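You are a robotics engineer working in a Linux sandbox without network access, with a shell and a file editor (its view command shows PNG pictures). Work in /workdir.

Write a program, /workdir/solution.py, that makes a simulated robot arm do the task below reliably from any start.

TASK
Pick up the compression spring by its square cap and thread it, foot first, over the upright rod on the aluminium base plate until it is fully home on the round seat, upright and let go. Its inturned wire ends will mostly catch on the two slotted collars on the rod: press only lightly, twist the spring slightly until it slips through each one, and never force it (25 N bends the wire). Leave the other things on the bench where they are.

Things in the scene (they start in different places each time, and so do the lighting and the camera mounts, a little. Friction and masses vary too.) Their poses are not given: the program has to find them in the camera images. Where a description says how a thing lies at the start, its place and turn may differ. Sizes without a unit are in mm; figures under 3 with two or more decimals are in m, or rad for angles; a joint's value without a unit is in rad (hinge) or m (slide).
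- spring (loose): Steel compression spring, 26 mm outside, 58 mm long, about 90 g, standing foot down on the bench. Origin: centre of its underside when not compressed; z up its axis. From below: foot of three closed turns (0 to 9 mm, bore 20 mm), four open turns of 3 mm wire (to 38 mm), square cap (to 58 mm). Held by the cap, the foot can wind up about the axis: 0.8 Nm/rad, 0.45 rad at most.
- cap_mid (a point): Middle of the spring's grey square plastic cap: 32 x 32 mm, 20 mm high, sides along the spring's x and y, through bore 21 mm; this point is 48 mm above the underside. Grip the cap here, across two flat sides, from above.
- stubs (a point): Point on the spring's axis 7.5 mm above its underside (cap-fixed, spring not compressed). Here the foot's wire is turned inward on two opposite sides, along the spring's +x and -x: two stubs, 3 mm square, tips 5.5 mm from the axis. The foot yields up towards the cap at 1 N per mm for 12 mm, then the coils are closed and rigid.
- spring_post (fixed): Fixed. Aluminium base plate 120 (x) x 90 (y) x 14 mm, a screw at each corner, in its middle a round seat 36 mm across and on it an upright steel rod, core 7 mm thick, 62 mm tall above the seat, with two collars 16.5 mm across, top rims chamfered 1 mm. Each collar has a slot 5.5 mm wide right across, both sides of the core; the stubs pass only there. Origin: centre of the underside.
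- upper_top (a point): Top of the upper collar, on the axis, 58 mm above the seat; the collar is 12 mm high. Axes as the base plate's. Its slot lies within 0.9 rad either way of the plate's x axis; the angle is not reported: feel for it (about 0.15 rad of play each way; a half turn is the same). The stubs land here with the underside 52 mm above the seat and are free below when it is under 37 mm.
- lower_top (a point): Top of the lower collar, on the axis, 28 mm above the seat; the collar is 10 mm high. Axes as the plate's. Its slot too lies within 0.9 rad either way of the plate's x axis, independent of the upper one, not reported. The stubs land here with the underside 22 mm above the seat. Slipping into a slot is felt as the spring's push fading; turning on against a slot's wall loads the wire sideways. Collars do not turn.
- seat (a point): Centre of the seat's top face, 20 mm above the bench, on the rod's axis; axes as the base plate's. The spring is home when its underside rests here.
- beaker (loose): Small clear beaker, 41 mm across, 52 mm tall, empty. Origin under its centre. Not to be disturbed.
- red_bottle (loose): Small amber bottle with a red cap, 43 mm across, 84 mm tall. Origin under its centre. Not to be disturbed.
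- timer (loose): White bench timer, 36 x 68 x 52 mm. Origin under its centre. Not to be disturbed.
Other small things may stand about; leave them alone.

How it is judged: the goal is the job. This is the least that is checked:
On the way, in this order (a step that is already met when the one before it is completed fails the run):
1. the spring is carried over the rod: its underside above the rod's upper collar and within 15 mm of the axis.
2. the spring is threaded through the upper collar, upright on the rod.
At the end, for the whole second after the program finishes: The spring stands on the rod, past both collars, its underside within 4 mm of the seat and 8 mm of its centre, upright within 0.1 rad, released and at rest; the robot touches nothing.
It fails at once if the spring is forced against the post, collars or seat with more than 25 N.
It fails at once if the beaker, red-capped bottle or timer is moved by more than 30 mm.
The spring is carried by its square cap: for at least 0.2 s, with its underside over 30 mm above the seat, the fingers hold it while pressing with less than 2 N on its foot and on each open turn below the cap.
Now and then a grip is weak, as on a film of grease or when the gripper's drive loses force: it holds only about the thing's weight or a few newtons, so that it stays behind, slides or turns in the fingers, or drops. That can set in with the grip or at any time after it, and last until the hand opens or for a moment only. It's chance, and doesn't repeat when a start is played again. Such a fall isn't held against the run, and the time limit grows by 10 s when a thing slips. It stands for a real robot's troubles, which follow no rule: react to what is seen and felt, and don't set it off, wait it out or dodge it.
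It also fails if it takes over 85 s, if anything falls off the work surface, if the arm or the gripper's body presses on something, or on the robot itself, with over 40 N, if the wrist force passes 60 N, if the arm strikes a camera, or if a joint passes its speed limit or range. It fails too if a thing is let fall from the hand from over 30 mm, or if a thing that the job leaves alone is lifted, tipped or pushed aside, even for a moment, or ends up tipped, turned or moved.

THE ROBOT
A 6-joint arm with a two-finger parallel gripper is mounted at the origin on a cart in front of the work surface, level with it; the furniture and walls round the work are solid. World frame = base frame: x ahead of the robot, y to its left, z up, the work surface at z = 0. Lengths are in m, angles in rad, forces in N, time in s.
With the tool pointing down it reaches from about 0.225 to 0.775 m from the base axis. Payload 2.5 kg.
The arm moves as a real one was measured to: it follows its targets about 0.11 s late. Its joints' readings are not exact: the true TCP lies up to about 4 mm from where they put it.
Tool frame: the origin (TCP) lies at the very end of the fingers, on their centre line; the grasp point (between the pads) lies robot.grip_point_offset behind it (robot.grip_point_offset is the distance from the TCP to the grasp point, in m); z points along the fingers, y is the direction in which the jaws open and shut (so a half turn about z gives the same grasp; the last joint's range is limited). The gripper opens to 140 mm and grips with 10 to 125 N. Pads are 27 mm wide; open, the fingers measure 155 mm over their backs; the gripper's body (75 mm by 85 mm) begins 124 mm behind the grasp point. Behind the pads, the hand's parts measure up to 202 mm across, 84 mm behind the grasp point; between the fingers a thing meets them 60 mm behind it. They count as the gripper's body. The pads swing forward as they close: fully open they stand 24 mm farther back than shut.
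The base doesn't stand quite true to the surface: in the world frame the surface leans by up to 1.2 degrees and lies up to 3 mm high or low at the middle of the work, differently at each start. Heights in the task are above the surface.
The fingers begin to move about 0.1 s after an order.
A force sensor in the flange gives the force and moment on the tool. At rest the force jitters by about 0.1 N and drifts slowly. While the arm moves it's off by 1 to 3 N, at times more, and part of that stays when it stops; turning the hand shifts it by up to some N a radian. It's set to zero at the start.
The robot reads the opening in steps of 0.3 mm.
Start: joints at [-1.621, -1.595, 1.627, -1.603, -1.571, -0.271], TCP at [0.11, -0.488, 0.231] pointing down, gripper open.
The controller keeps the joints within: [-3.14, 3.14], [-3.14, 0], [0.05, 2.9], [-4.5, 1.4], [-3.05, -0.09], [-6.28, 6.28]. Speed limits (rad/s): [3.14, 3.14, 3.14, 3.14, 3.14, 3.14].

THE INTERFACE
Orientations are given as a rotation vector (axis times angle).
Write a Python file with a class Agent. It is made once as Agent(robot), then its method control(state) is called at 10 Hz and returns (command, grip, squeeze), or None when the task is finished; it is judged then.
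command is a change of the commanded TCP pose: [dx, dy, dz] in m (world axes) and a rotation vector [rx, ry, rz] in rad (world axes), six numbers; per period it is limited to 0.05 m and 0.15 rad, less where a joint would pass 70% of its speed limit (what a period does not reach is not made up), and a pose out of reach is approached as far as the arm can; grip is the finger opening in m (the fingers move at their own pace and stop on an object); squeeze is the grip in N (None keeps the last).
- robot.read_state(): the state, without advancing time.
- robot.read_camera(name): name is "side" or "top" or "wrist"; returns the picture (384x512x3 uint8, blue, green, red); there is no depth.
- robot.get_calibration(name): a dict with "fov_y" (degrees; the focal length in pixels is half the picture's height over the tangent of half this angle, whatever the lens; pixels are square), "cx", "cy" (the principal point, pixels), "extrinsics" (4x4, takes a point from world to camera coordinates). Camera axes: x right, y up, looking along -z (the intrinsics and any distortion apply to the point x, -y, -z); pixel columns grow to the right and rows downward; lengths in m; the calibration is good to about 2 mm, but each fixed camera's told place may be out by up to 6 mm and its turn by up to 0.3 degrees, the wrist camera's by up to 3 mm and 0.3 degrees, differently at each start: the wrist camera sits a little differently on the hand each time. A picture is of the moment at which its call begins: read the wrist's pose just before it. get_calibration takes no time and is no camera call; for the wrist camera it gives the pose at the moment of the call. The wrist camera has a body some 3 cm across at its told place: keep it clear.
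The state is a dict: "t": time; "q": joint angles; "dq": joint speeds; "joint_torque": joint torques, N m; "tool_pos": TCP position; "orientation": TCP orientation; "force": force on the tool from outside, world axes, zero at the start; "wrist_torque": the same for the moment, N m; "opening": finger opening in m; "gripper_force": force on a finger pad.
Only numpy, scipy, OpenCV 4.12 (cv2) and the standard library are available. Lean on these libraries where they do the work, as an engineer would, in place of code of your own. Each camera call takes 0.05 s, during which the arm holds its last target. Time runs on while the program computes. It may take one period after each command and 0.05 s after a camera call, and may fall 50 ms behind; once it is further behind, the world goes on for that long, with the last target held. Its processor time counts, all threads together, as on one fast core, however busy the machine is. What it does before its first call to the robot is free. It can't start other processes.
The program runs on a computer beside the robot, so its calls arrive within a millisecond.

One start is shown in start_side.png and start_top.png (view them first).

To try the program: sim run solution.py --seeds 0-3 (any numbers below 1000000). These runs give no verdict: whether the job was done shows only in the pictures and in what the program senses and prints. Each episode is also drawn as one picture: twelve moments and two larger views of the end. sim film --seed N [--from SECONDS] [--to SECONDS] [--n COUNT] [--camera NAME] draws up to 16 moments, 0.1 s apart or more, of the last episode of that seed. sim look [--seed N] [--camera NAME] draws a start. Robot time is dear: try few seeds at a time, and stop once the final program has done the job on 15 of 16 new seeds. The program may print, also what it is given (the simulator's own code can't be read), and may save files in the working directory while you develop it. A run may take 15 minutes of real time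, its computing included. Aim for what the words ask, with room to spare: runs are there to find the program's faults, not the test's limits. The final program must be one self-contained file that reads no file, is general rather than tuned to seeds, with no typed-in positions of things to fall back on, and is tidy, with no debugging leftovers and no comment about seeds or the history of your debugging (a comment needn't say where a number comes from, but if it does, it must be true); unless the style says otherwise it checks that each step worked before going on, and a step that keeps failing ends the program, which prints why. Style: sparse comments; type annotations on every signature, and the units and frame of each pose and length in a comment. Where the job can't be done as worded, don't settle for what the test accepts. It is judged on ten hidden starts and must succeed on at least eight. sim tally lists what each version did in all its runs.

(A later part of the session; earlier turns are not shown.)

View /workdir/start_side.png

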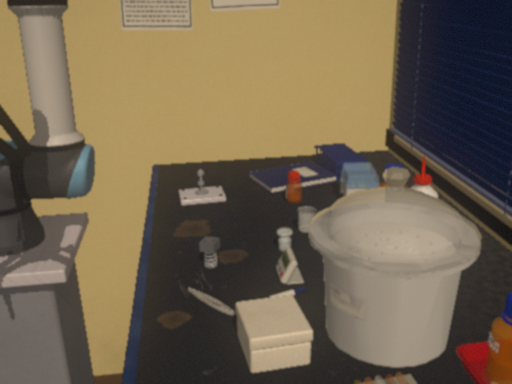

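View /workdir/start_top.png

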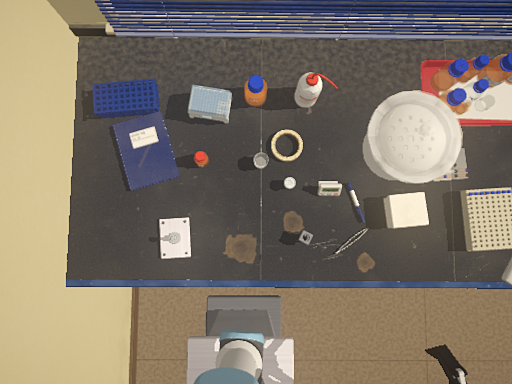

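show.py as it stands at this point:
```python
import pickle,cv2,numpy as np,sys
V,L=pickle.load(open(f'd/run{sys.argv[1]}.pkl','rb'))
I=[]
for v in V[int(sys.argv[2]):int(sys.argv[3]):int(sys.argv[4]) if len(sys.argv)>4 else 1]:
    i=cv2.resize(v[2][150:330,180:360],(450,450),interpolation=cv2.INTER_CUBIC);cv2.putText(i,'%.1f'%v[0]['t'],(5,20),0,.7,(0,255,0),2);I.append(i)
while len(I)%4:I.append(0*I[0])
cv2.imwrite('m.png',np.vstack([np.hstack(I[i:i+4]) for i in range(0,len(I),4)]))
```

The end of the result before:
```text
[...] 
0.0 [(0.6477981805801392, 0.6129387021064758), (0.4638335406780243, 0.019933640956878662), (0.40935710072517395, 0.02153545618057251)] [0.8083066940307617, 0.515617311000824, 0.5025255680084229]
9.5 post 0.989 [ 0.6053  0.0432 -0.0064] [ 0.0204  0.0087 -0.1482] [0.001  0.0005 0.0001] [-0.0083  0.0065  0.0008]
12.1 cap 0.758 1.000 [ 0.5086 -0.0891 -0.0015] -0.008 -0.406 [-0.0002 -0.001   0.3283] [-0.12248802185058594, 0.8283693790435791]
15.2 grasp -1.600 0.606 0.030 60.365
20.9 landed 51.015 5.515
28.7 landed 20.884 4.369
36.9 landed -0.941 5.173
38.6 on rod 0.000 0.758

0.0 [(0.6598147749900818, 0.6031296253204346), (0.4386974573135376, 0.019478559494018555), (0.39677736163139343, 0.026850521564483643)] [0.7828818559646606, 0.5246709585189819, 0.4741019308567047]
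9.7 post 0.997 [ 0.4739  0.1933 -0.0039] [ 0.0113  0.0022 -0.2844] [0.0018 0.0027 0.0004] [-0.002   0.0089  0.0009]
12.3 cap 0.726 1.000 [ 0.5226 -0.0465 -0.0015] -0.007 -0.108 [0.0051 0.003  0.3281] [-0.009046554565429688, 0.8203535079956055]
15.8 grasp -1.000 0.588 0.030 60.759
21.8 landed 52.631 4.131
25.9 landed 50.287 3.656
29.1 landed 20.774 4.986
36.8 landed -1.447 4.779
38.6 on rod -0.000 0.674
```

```bash
cd /workdir; for k in 1 2 3 4; do grep watch d/run$k.txt | awk '{printf "%.1f/%.2f ",$3,$4}'; echo; echo; done; grep -v watch d/run4.txt | sed -n 12,125p;  python3 show.py 1 5 200 6
```

View /workdir/m.png

```text
0.0/0.39 0.0/0.40 0.3/0.40 0.0/0.40 0.0/0.40 0.0/0.39 0.0/0.38 -0.6/0.41 -0.6/0.44 -0.6/0.44 -0.6/0.44 -0.6/0.44 -0.6/0.44 -0.6/0.44 -0.6/0.44 -0.6/0.42 -0.6/0.41 -0.6/0.43 -0.6/0.43 -0.6/0.43 -1.2/0.38 -0.6/0.44 -0.9/0.41 -0.6/0.47 -0.6/0.46 -0.6/0.49 -0.6/0.49 -0.6/0.49 -0.6/0.49 -0.6/0.46 -0.6/0.44 -0.9/0.40 -0.6/0.44 -0.6/0.40 -1.2/0.37 -0.9/0.40 -0.9/0.41 -0.6/0.44 -0.6/0.45 -0.6/0.47 -0.6/0.46 -0.6/0.42 -0.6/0.46 -0.6/0.43 -0.6/0.45 -0.6/0.44 -0.6/0.45 -0.6/0.47 -0.6/0.45 -0.6/0.43 -0.6/0.46 -0.6/0.46 -0.6/0.46 -0.6/0.46 -0.6/0.45 -0.6/0.45 -0.6/0.46 -0.6/0.46 -0.6/0.46 -0.6/0.46 -0.6/0.45 -0.6/0.44 -0.9/0.45 -0.9/0.43 

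0.0/0.56 0.0/0.56 0.0/0.56 0.0/0.56 0.0/0.56 -0.3/0.56 -0.3/0.55 -0.3/0.54 -0.6/0.60 -0.6/0.65 -0.6/0.65 -0.6/0.65 -0.6/0.65 -0.6/0.65 -0.6/0.65 -0.3/0.64 -0.6/0.61 -0.6/0.62 -0.6/0.62 -0.6/0.63 -0.3/0.56 -0.6/0.64 -0.6/0.58 -0.6/0.63 -0.3/0.64 -0.3/0.64 -0.3/0.64 -0.3/0.64 -0.3/0.66 -0.6/0.62 -0.3/0.58 -0.3/0.67 -0.3/0.61 -0.6/0.61 -0.6/0.65 -0.3/0.63 -0.3/0.62 -0.3/0.61 -0.3/0.60 -0.3/0.63 -0.3/0.63 -0.3/0.64 -0.6/0.66 -0.3/0.63 -0.3/0.63 -0.3/0.66 -0.3/0.63 -0.3/0.67 -0.6/0.64 -0.3/0.63 -0.3/0.67 -0.3/0.67 -0.3/0.67 -0.6/0.65 -0.6/0.64 -0.9/0.63 -0.6/0.61 

0.0/0.60 0.6/0.61 -0.3/0.66 0.6/0.67 -0.3/0.67 -0.3/0.68 -0.6/0.68 0.0/0.72 0.0/0.73 0.0/0.73 0.0/0.73 0.0/0.73 0.0/0.73 0.0/0.73 0.3/0.72 0.0/0.74 0.0/0.74 0.0/0.74 0.0/0.73 0.0/0.71 0.0/0.71 0.0/0.70 0.0/0.71 0.0/0.74 0.0/0.73 0.0/0.73 0.0/0.71 0.0/0.72 0.0/0.69 0.0/0.69 0.0/0.64 0.0/0.67 0.3/0.64 -0.3/0.59 -0.6/0.61 0.0/0.65 0.0/0.65 0.3/0.70 0.3/0.70 0.3/0.69 0.3/0.62 0.3/0.62 0.0/0.63 0.3/0.67 0.3/0.69 0.0/0.66 0.0/0.65 0.3/0.63 0.3/0.62 0.0/0.61 -0.3/0.59 -0.3/0.58 0.3/0.59 0.0/0.59 0.3/0.61 0.0/0.60 0.3/0.61 0.0/0.62 0.3/0.62 -0.6/0.61 -0.3/0.64 0.0/0.65 -0.6/0.64 

0.0/0.59 0.0/0.59 0.0/0.59 0.0/0.59 0.0/0.60 0.0/0.58 0.0/0.58 0.0/0.58 -0.3/0.64 0.3/0.63 0.3/0.62 0.3/0.62 0.3/0.63 0.0/0.62 0.3/0.62 -0.6/0.62 -0.6/0.64 -0.6/0.65 1.5/0.62 0.9/0.59 2.1/0.61 2.4/0.63 2.1/0.57 2.7/0.63 2.1/0.69 2.4/0.69 2.4/0.70 1.8/0.69 1.8/0.69 1.5/0.69 2.1/0.69 2.1/0.69 2.1/0.69 2.7/0.67 2.1/0.67 1.5/0.66 1.2/0.63 2.1/0.67 2.1/0.67 2.1/0.67 2.1/0.65 1.5/0.64 2.4/0.64 1.8/0.60 2.1/0.64 2.1/0.64 2.1/0.60 2.1/0.64 1.5/0.64 2.4/0.65 2.4/0.67 2.4/0.66 2.4/0.67 2.4/0.67 2.4/0.67 2.1/0.66 2.4/0.65 2.4/0.63 2.4/0.61 0.6/0.61 0.6/0.61 

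20.6 n [-0.  -0.  57.5] 0.900 [-0.3235  0.0931  0.1631] [ 0.0384 -0.0004] 0.000
20.7 n [-0. -0. 56.] 0.900 [-0.6112 -0.4299 -0.5397] [0.0625 0.063 ] -0.011
20.8 n [-0.  -0.  54.5] 0.900 [-0.4789 -0.4765 -0.2287] [ 0.0551 -0.0278] -0.009
21.0 n [-0. -0. 53.] 0.900 [ 0.0581 -0.3393 -0.0653] [0.0512 0.043 ] -0.013
21.1 n [-0.  -0.  51.5] 0.900 [ 0.26    0.6588 -0.1492] [-0.001  -0.0088] 0.002
21.2 n [-0. -0. 50.] 0.900 [-0.9737  0.1195  1.6534] [-0.3176 -0.0463] 0.001
21.3 n [-0.   0.  48.5] 0.900 [-1.0967  0.155   3.4544] [-0.7633 -0.0704] -0.001
21.7 n [-0.   0.  48.5] 0.900 [-1.0309 -0.2384  4.1926] [-1.1924 -0.117 ] 0.002
21.8 landed 52.631 4.131
21.8 n [-0.0184 -0.0074 46.6311] 0.900 [-1.0772 -0.5164  4.5974] [-1.2856 -0.1618] 0.009
21.9 n [-0.0455 -0.0192 46.6311] 0.900 [-0.4728 -0.5981  5.4401] [-0.6444  0.7351] 0.017
22.0 n [-0.0455 -0.0192 46.6311] 0.940 [ 0.402  -0.8762  3.5922] [0.2405 0.2325] -0.009
22.1 n [-0.0455 -0.0192 46.6311] 0.940 [ 0.1604 -0.4233  4.2086] [0.0359 0.0047] 0.002
22.2 n [-0.0455 -0.0192 46.6311] 0.900 [ 0.1022 -0.4069  3.8776] [0.0433 0.0098] 0.002
22.4 n [-0.0455 -0.0192 46.6311] 0.860 [ 0.8806 -0.7947  4.398 ] [ 0.0409 -0.005 ] 0.004
22.5 n [-0.0455 -0.0192 46.6311] 0.820 [-0.3739 -1.1037  3.228 ] [0.0543 0.0575] -0.006
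22.6 n [-0.0455 -0.0192 46.6311] 0.780 [-0.0052 -1.7352  3.3154] [0.0156 0.0648] -0.001
22.7 n [-0.0455 -0.0192 46.6311] 0.740 [-0.5651 -0.4352  4.3069] [ 0.0416 -0.0469] -0.002
22.8 n [-0.0455 -0.0192 46.6311] 0.700 [-1.2034 -0.1135  3.4612] [ 0.0117 -0.0586] -0.003
22.9 n [-0.0455 -0.0192 46.6311] 0.660 [-0.1291 -0.8005  3.9833] [ 0.057  -0.0659] 0.001
23.1 n [-0.0455 -0.0192 46.6311] 0.620 [-0.3074 -0.2279  3.7041] [ 0.0622 -0.0665] -0.003
23.2 n [-0.0455 -0.0192 46.6311] 0.580 [ 0.1378 -0.4344  4.1547] [ 0.0475 -0.0411] 0.008
23.3 n [-0.0455 -0.0192 46.6311] 0.540 [-0.9059 -0.1744  4.3787] [ 0.0637 -0.0704] -0.012
23.4 n [-0.0455 -0.0192 46.6311] 0.500 [-0.3005 -0.6595  3.8036] [ 0.0435 -0.0566] -0.002
23.5 n [-0.0455 -0.0192 46.6311] 0.460 [-0.0024 -0.6532  3.958 ] [ 0.0227 -0.0702] 0.005
23.6 n [-0.0455 -0.0192 46.6311] 0.420 [-0.4391 -0.3503  3.8458] [ 0.0559 -0.0506] -0.003
23.8 n [-0.0455 -0.0192 46.6311] 0.380 [-0.7741 -0.6894  4.641 ] [ 0.0685 -0.0204] -0.013
23.9 n [-0.0455 -0.0192 46.6311] 0.340 [ 0.0249 -0.5794  4.7209] [ 0.0624 -0.0679] -0.003
24.0 n [-0.0455 -0.0192 46.6311] 0.300 [-0.7782 -0.4738  3.7393] [0.0273 0.0063] 0.009
24.1 n [-0.0455 -0.0192 46.6311] 0.260 [ 0.2089 -0.4228  4.4899] [ 0.0509 -0.0294] 0.018
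24.2 n [-0.0455 -0.0192 46.6311] 0.220 [ 0.4288 -0.2822  4.4496] [ 0.0335 -0.0488] 0.004
24.3 n [-0.0455 -0.0192 46.6311] 0.180 [-0.5935 -0.9191  4.2474] [ 0.0215 -0.017 ] -0.004
24.5 n [-0.0455 -0.0192 46.6311] 0.140 [-0.5674 -0.5495  4.223 ] [0.0654 0.0661] 0.014
24.6 n [-0.0455 -0.0192 46.6311] 0.100 [-0.1913 -1.1279  3.9799] [ 0.0684 -0.0035] 0.009
24.7 n [-0.0455 -0.0192 46.6311] 0.060 [-0.1961 -0.8405  3.4363] [0.0427 0.0133] 0.007
24.8 n [-0.0455 -0.0192 46.6311] 0.020 [-0.7742 -0.3255  3.8755] [0.0904 0.0052] -0.010
24.9 n [-0.0455 -0.0192 46.6311] -0.020 [-0.5688 -0.4441  3.7403] [0.07   0.0329] 0.022
25.0 n [-0.0455 -0.0192 46.6311] -0.060 [-0.6438 -0.3106  3.0342] [0.0895 0.0345] 0.010
25.2 n [-0.0455 -0.0192 46.6311] -0.100 [ 0.1298 -0.0443  2.9098] [0.0445 0.0788] 0.009
25.3 n [-0.0455 -0.0192 46.6311] -0.100 [-0.7324 -0.4296  2.9219] [0.1551 0.099 ] 0.013
25.4 n [-0.0455 -0.0192 46.6311] -0.120 [-0.9077 -0.7872  3.0677] [0.1181 0.0933] 0.013
25.7 n [-0.0455 -0.0192 46.6311] -0.120 [-1.0308 -0.3581  3.561 ] [0.1332 0.0342] 0.008
25.9 landed 50.287 3.656
25.9 n [-0.0455 -0.0192 44.2873] -0.120 [-0.8475 -0.6709  4.2193] [-0.2808 -0.0466] 0.002
26.0 n [-0.0455 -0.0192 44.2873] -0.120 [-0.6634 -0.6036  5.1387] [-0.1345 -0.0089] 0.005
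26.1 n [-0.0455 -0.0192 44.2873] -0.160 [-0.8977 -1.0881  5.8939] [-0.3015  0.0187] 0.016
26.2 n [-0.0455 -0.0192 44.2873] -0.200 [-0.3842 -0.9605  0.5779] [0.6517 0.1828] -0.018
26.3 n [-0.0455 -0.0192 44.2873] -0.200 [-1.0477 -0.2272  0.4315] [0.5301 0.2913] -0.026
26.4 n [-0.0455 -0.0192 44.2873] -0.220 [-0.5325 -0.5843  0.3452] [0.5534 0.3358] -0.013
26.6 n [-0.0455 -0.0192 42.7873] -0.220 [-1.0876 -1.4431 -0.0154] [0.2388 0.3368] -0.009
26.7 n [-0.0455 -0.0192 41.2873] -0.220 [-1.0494 -1.1523  0.5659] [0.3068 0.4434] -0.015
26.8 n [-0.0455 -0.0192 39.7873] -0.220 [-0.8571 -1.2028  0.8445] [0.3253 0.4701] -0.010
26.9 n [-0.0455 -0.0192 38.2873] -0.220 [-1.0508 -0.766   0.7777] [0.2343 0.4036] 0.000
27.0 n [-0.0455 -0.0192 36.7873] -0.220 [-1.0928 -0.5841  0.6749] [0.29   0.4775] -0.004
27.1 n [-0.0455 -0.0192 35.2873] -0.220 [-0.6389 -0.568   0.1616] [0.2699 0.4821] 0.003
27.3 n [-0.0455 -0.0192 33.7873] -0.220 [-0.668  -0.4009  0.1088] [0.138  0.0758] 0.006
27.4 n [-0.0455 -0.0192 32.2873] -0.220 [-1.3077 -0.1585 -0.1695] [0.0495 0.001 ] -0.004
27.5 n [-0.0455 -0.0192 30.7873] -0.220 [-0.8718 -1.375   0.4206] [0.0681 0.0141] 0.008
27.6 n [-0.0455 -0.0192 29.2873] -0.220 [-0.796  -1.1121  0.2405] [ 0.0847 -0.0067] -0.002
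27.7 n [-0.0455 -0.0192 27.7873] -0.220 [-0.5998  0.1641  0.4692] [ 0.0392 -0.0449] 0.003
27.8 n [-0.0455 -0.0192 26.2873] -0.220 [-1.0269 -0.8886  0.4755] [0.072  0.0339] 0.001
28.0 n [-0.0455 -0.0192 24.7873] -0.220 [-0.2541 -0.266   0.3522] [0.0487 0.008 ] 0.003
28.1 n [-0.0455 -0.0192 23.2873] -0.220 [-0.394   0.03    0.3505] [ 0.0383 -0.0342] -0.002
28.2 n [-0.0455 -0.0192 21.7873] -0.220 [-0.5398 -0.4333  0.6852] [0.0621 0.0031] -0.011
28.3 n [-0.0455 -0.0192 20.2873] -0.220 [-0.8814 -0.5661  0.626 ] [0.0804 0.037 ] -0.003
28.4 n [-0.0455 -0.0192 18.7873] -0.220 [-0.2711 -0.5297  0.3379] [0.0433 0.0403] 0.014
28.5 n [-0.0455 -0.0192 17.2873] -0.220 [-0.4841 -0.7402  2.0817] [-0.4509 -0.1057] 0.007
28.7 n [-0.0455 -0.0192 15.7873] -0.220 [-0.3032 -1.1799  3.5774] [-0.8768 -0.1744] 0.021
29.0 n [-0.0455 -0.0192 15.7873] -0.220 [-1.0974 -0.9639  4.7705] [-1.235  -0.2277] 0.013
29.1 landed 20.774 4.986
29.1 n [-0.0683 -0.0307 14.7737] -0.220 [-0.8965 -1.1406  5.6359] [-1.1949 -0.1848] 0.016
29.2 n [-0.0873 -0.0395 14.7737] -0.220 [-1.1064 -1.2269  6.3081] [-1.0092 -0.1472] 0.007
29.4 n [-0.0891 -0.0404 14.7737] -0.260 [-1.3731 -1.4206  5.8242] [-1.0659 -0.1622] 0.018
29.5 n [-0.0962 -0.0437 14.7737] -0.300 [-0.6467 -1.2326  6.2558] [-0.2258 -0.0225] 0.012
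29.6 n [-0.0962 -0.0437 14.7737] -0.340 [-0.8361 -0.4686  5.6573] [-0.0073 -0.018 ] 0.005
29.7 n [-0.0962 -0.0437 14.7737] -0.380 [-0.9007 -0.3266  5.8159] [0.0153 0.0075] 0.008
29.8 n [-0.0962 -0.0437 14.7737] -0.420 [-1.2963 -1.0735  5.3459] [0.0329 0.0209] 0.011
29.9 n [-0.0962 -0.0437 14.7737] -0.460 [-1.6654 -1.4699  4.6394] [0.0975 0.0472] 0.006
30.1 n [-0.0962 -0.0437 14.7737] -0.500 [-1.1715 -1.0304  5.22  ] [0.056  0.0336] 0.006
30.2 n [-0.0962 -0.0437 14.7737] -0.540 [-1.1911  0.4125  5.24  ] [ 0.0844 -0.0379] 0.008
30.3 n [-0.0962 -0.0437 14.7737] -0.580 [-0.7748 -0.3598  5.6904] [ 0.0216 -0.0103] 0.006
30.4 n [-0.0962 -0.0437 14.7737] -0.620 [-0.9731 -0.5052  5.7796] [0.0105 0.038 ] 0.009
30.5 n [-0.0962 -0.0437 14.7737] -0.660 [-1.2124 -0.3033  5.0595] [ 0.0979 -0.0115] 0.008
30.6 n [-0.0962 -0.0437 14.7737] -0.700 [-1.9038 -0.8208  5.7001] [0.0313 0.0049] 0.011
30.8 n [-0.0962 -0.0437 14.7737] -0.740 [-1.2528 -0.4546  5.579 ] [0.0488 0.0035] -0.010
30.9 n [-0.0962 -0.0437 14.7737] -0.780 [-0.7675 -0.8761  5.3707] [0.0182 0.0415] 0.006
31.0 n [-0.0962 -0.0437 14.7737] -0.820 [-1.5293 -1.4371  6.1   ] [0.0243 0.0226] 0.011
31.1 n [-0.0962 -0.0437 14.7737] -0.860 [-1.2394 -0.8817  5.5963] [0.0619 0.0158] 0.010
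31.2 n [-0.0962 -0.0437 14.7737] -0.900 [-0.8642 -0.8393  5.5692] [ 0.0812 -0.0011] 0.008
31.3 n [-0.0962 -0.0437 14.7737] -0.940 [-0.2062 -1.1613  5.9183] [0.0096 0.0186] 0.014
31.5 n [-0.0962 -0.0437 14.7737] -0.940 [-0.8761 -0.0734  5.4791] [ 0.0878 -0.0141] -0.004
31.6 n [-0.0962 -0.0437 14.7737] -0.900 [-1.0532 -0.6707  5.6632] [-0.0126  0.0216] -0.009
31.7 n [-0.0962 -0.0437 14.7737] -0.860 [-0.976  -0.6316  6.4057] [ 0.0784 -0.0056] -0.008
31.8 n [-0.0962 -0.0437 14.7737] -0.820 [-0.584  -0.4087  5.4381] [0.0551 0.0282] -0.015
31.9 n [-0.0962 -0.0437 14.7737] -0.780 [-1.3051 -0.4131  5.6183] [ 0.0845 -0.0133] -0.009
32.0 n [-0.0962 -0.0437 14.7737] -0.740 [-1.8805  0.1879  5.5676] [0.055  0.0396] -0.017
32.2 n [-0.0962 -0.0437 14.7737] -0.700 [-1.0294  0.2558  5.3088] [0.0849 0.0482] -0.015
32.3 n [-0.0962 -0.0437 14.7737] -0.660 [-0.4569 -0.0095  5.755 ] [0.0545 0.0054] -0.021
32.4 n [-0.0962 -0.0437 14.7737] -0.620 [-1.0663  0.0387  5.9006] [0.0294 0.045 ] -0.007
32.5 n [-0.0962 -0.0437 14.7737] -0.580 [-1.7069 -0.6433  5.8031] [0.0417 0.0009] -0.016
32.6 n [-0.0962 -0.0437 14.7737] -0.540 [-1.5258 -1.3103  5.9289] [0.0303 0.0474] 0.003
32.7 n [-0.0962 -0.0437 14.7737] -0.500 [-1.3782 -0.5583  5.6993] [0.0216 0.0223] -0.025
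32.9 n [-0.0962 -0.0437 14.7737] -0.460 [-1.2738 -0.2614  5.1967] [ 0.0499 -0.0113] -0.012
33.0 n [-0.0962 -0.0437 14.7737] -0.420 [-1.3466 -0.4286  5.9478] [0.1024 0.0056] 0.000
33.1 n [-0.0962 -0.0437 14.7737] -0.380 [-1.3787 -0.84    5.7923] [0.0601 0.0389] -0.011
33.2 n [-0.0962 -0.0437 14.7737] -0.340 [-1.2637 -1.2654  5.3698] [0.0679 0.0431] -0.007
33.3 n [-0.0962 -0.0437 14.7737] -0.300 [-0.8961 -0.0941  5.5813] [0.0663 0.0282] 0.001
33.4 n [-0.0962 -0.0437 14.7737] -0.260 [-0.2886 -0.2973  5.4222] [0.0587 0.0228] -0.003
33.6 n [-0.0962 -0.0437 14.7737] -0.220 [-1.1933 -0.1601  5.8   ] [0.037  0.0227] -0.026
33.7 n [-0.0962 -0.0437 14.7737] -0.180 [-1.0542 -1.2301  5.4088] [0.0567 0.0614] -0.000
33.8 n [-0.0962 -0.0437 14.7737] -0.140 [-1.3751 -0.2795  5.8158] [0.0298 0.0563] -0.002
33.9 n [-0.0962 -0.0437 14.7737] -0.100 [-0.5697 -1.3525  4.6111] [0.0837 0.0659] -0.002
34.0 n [-0.0962 -0.0437 14.7737] -0.060 [ 0.0299 -0.3086  4.7689] [0.0618 0.0544] 0.005
34.1 n [-0.0962 -0.0437 14.7737] -0.020 [-0.3182 -0.8653  5.4618] [0.0729 0.0739] 0.002
```

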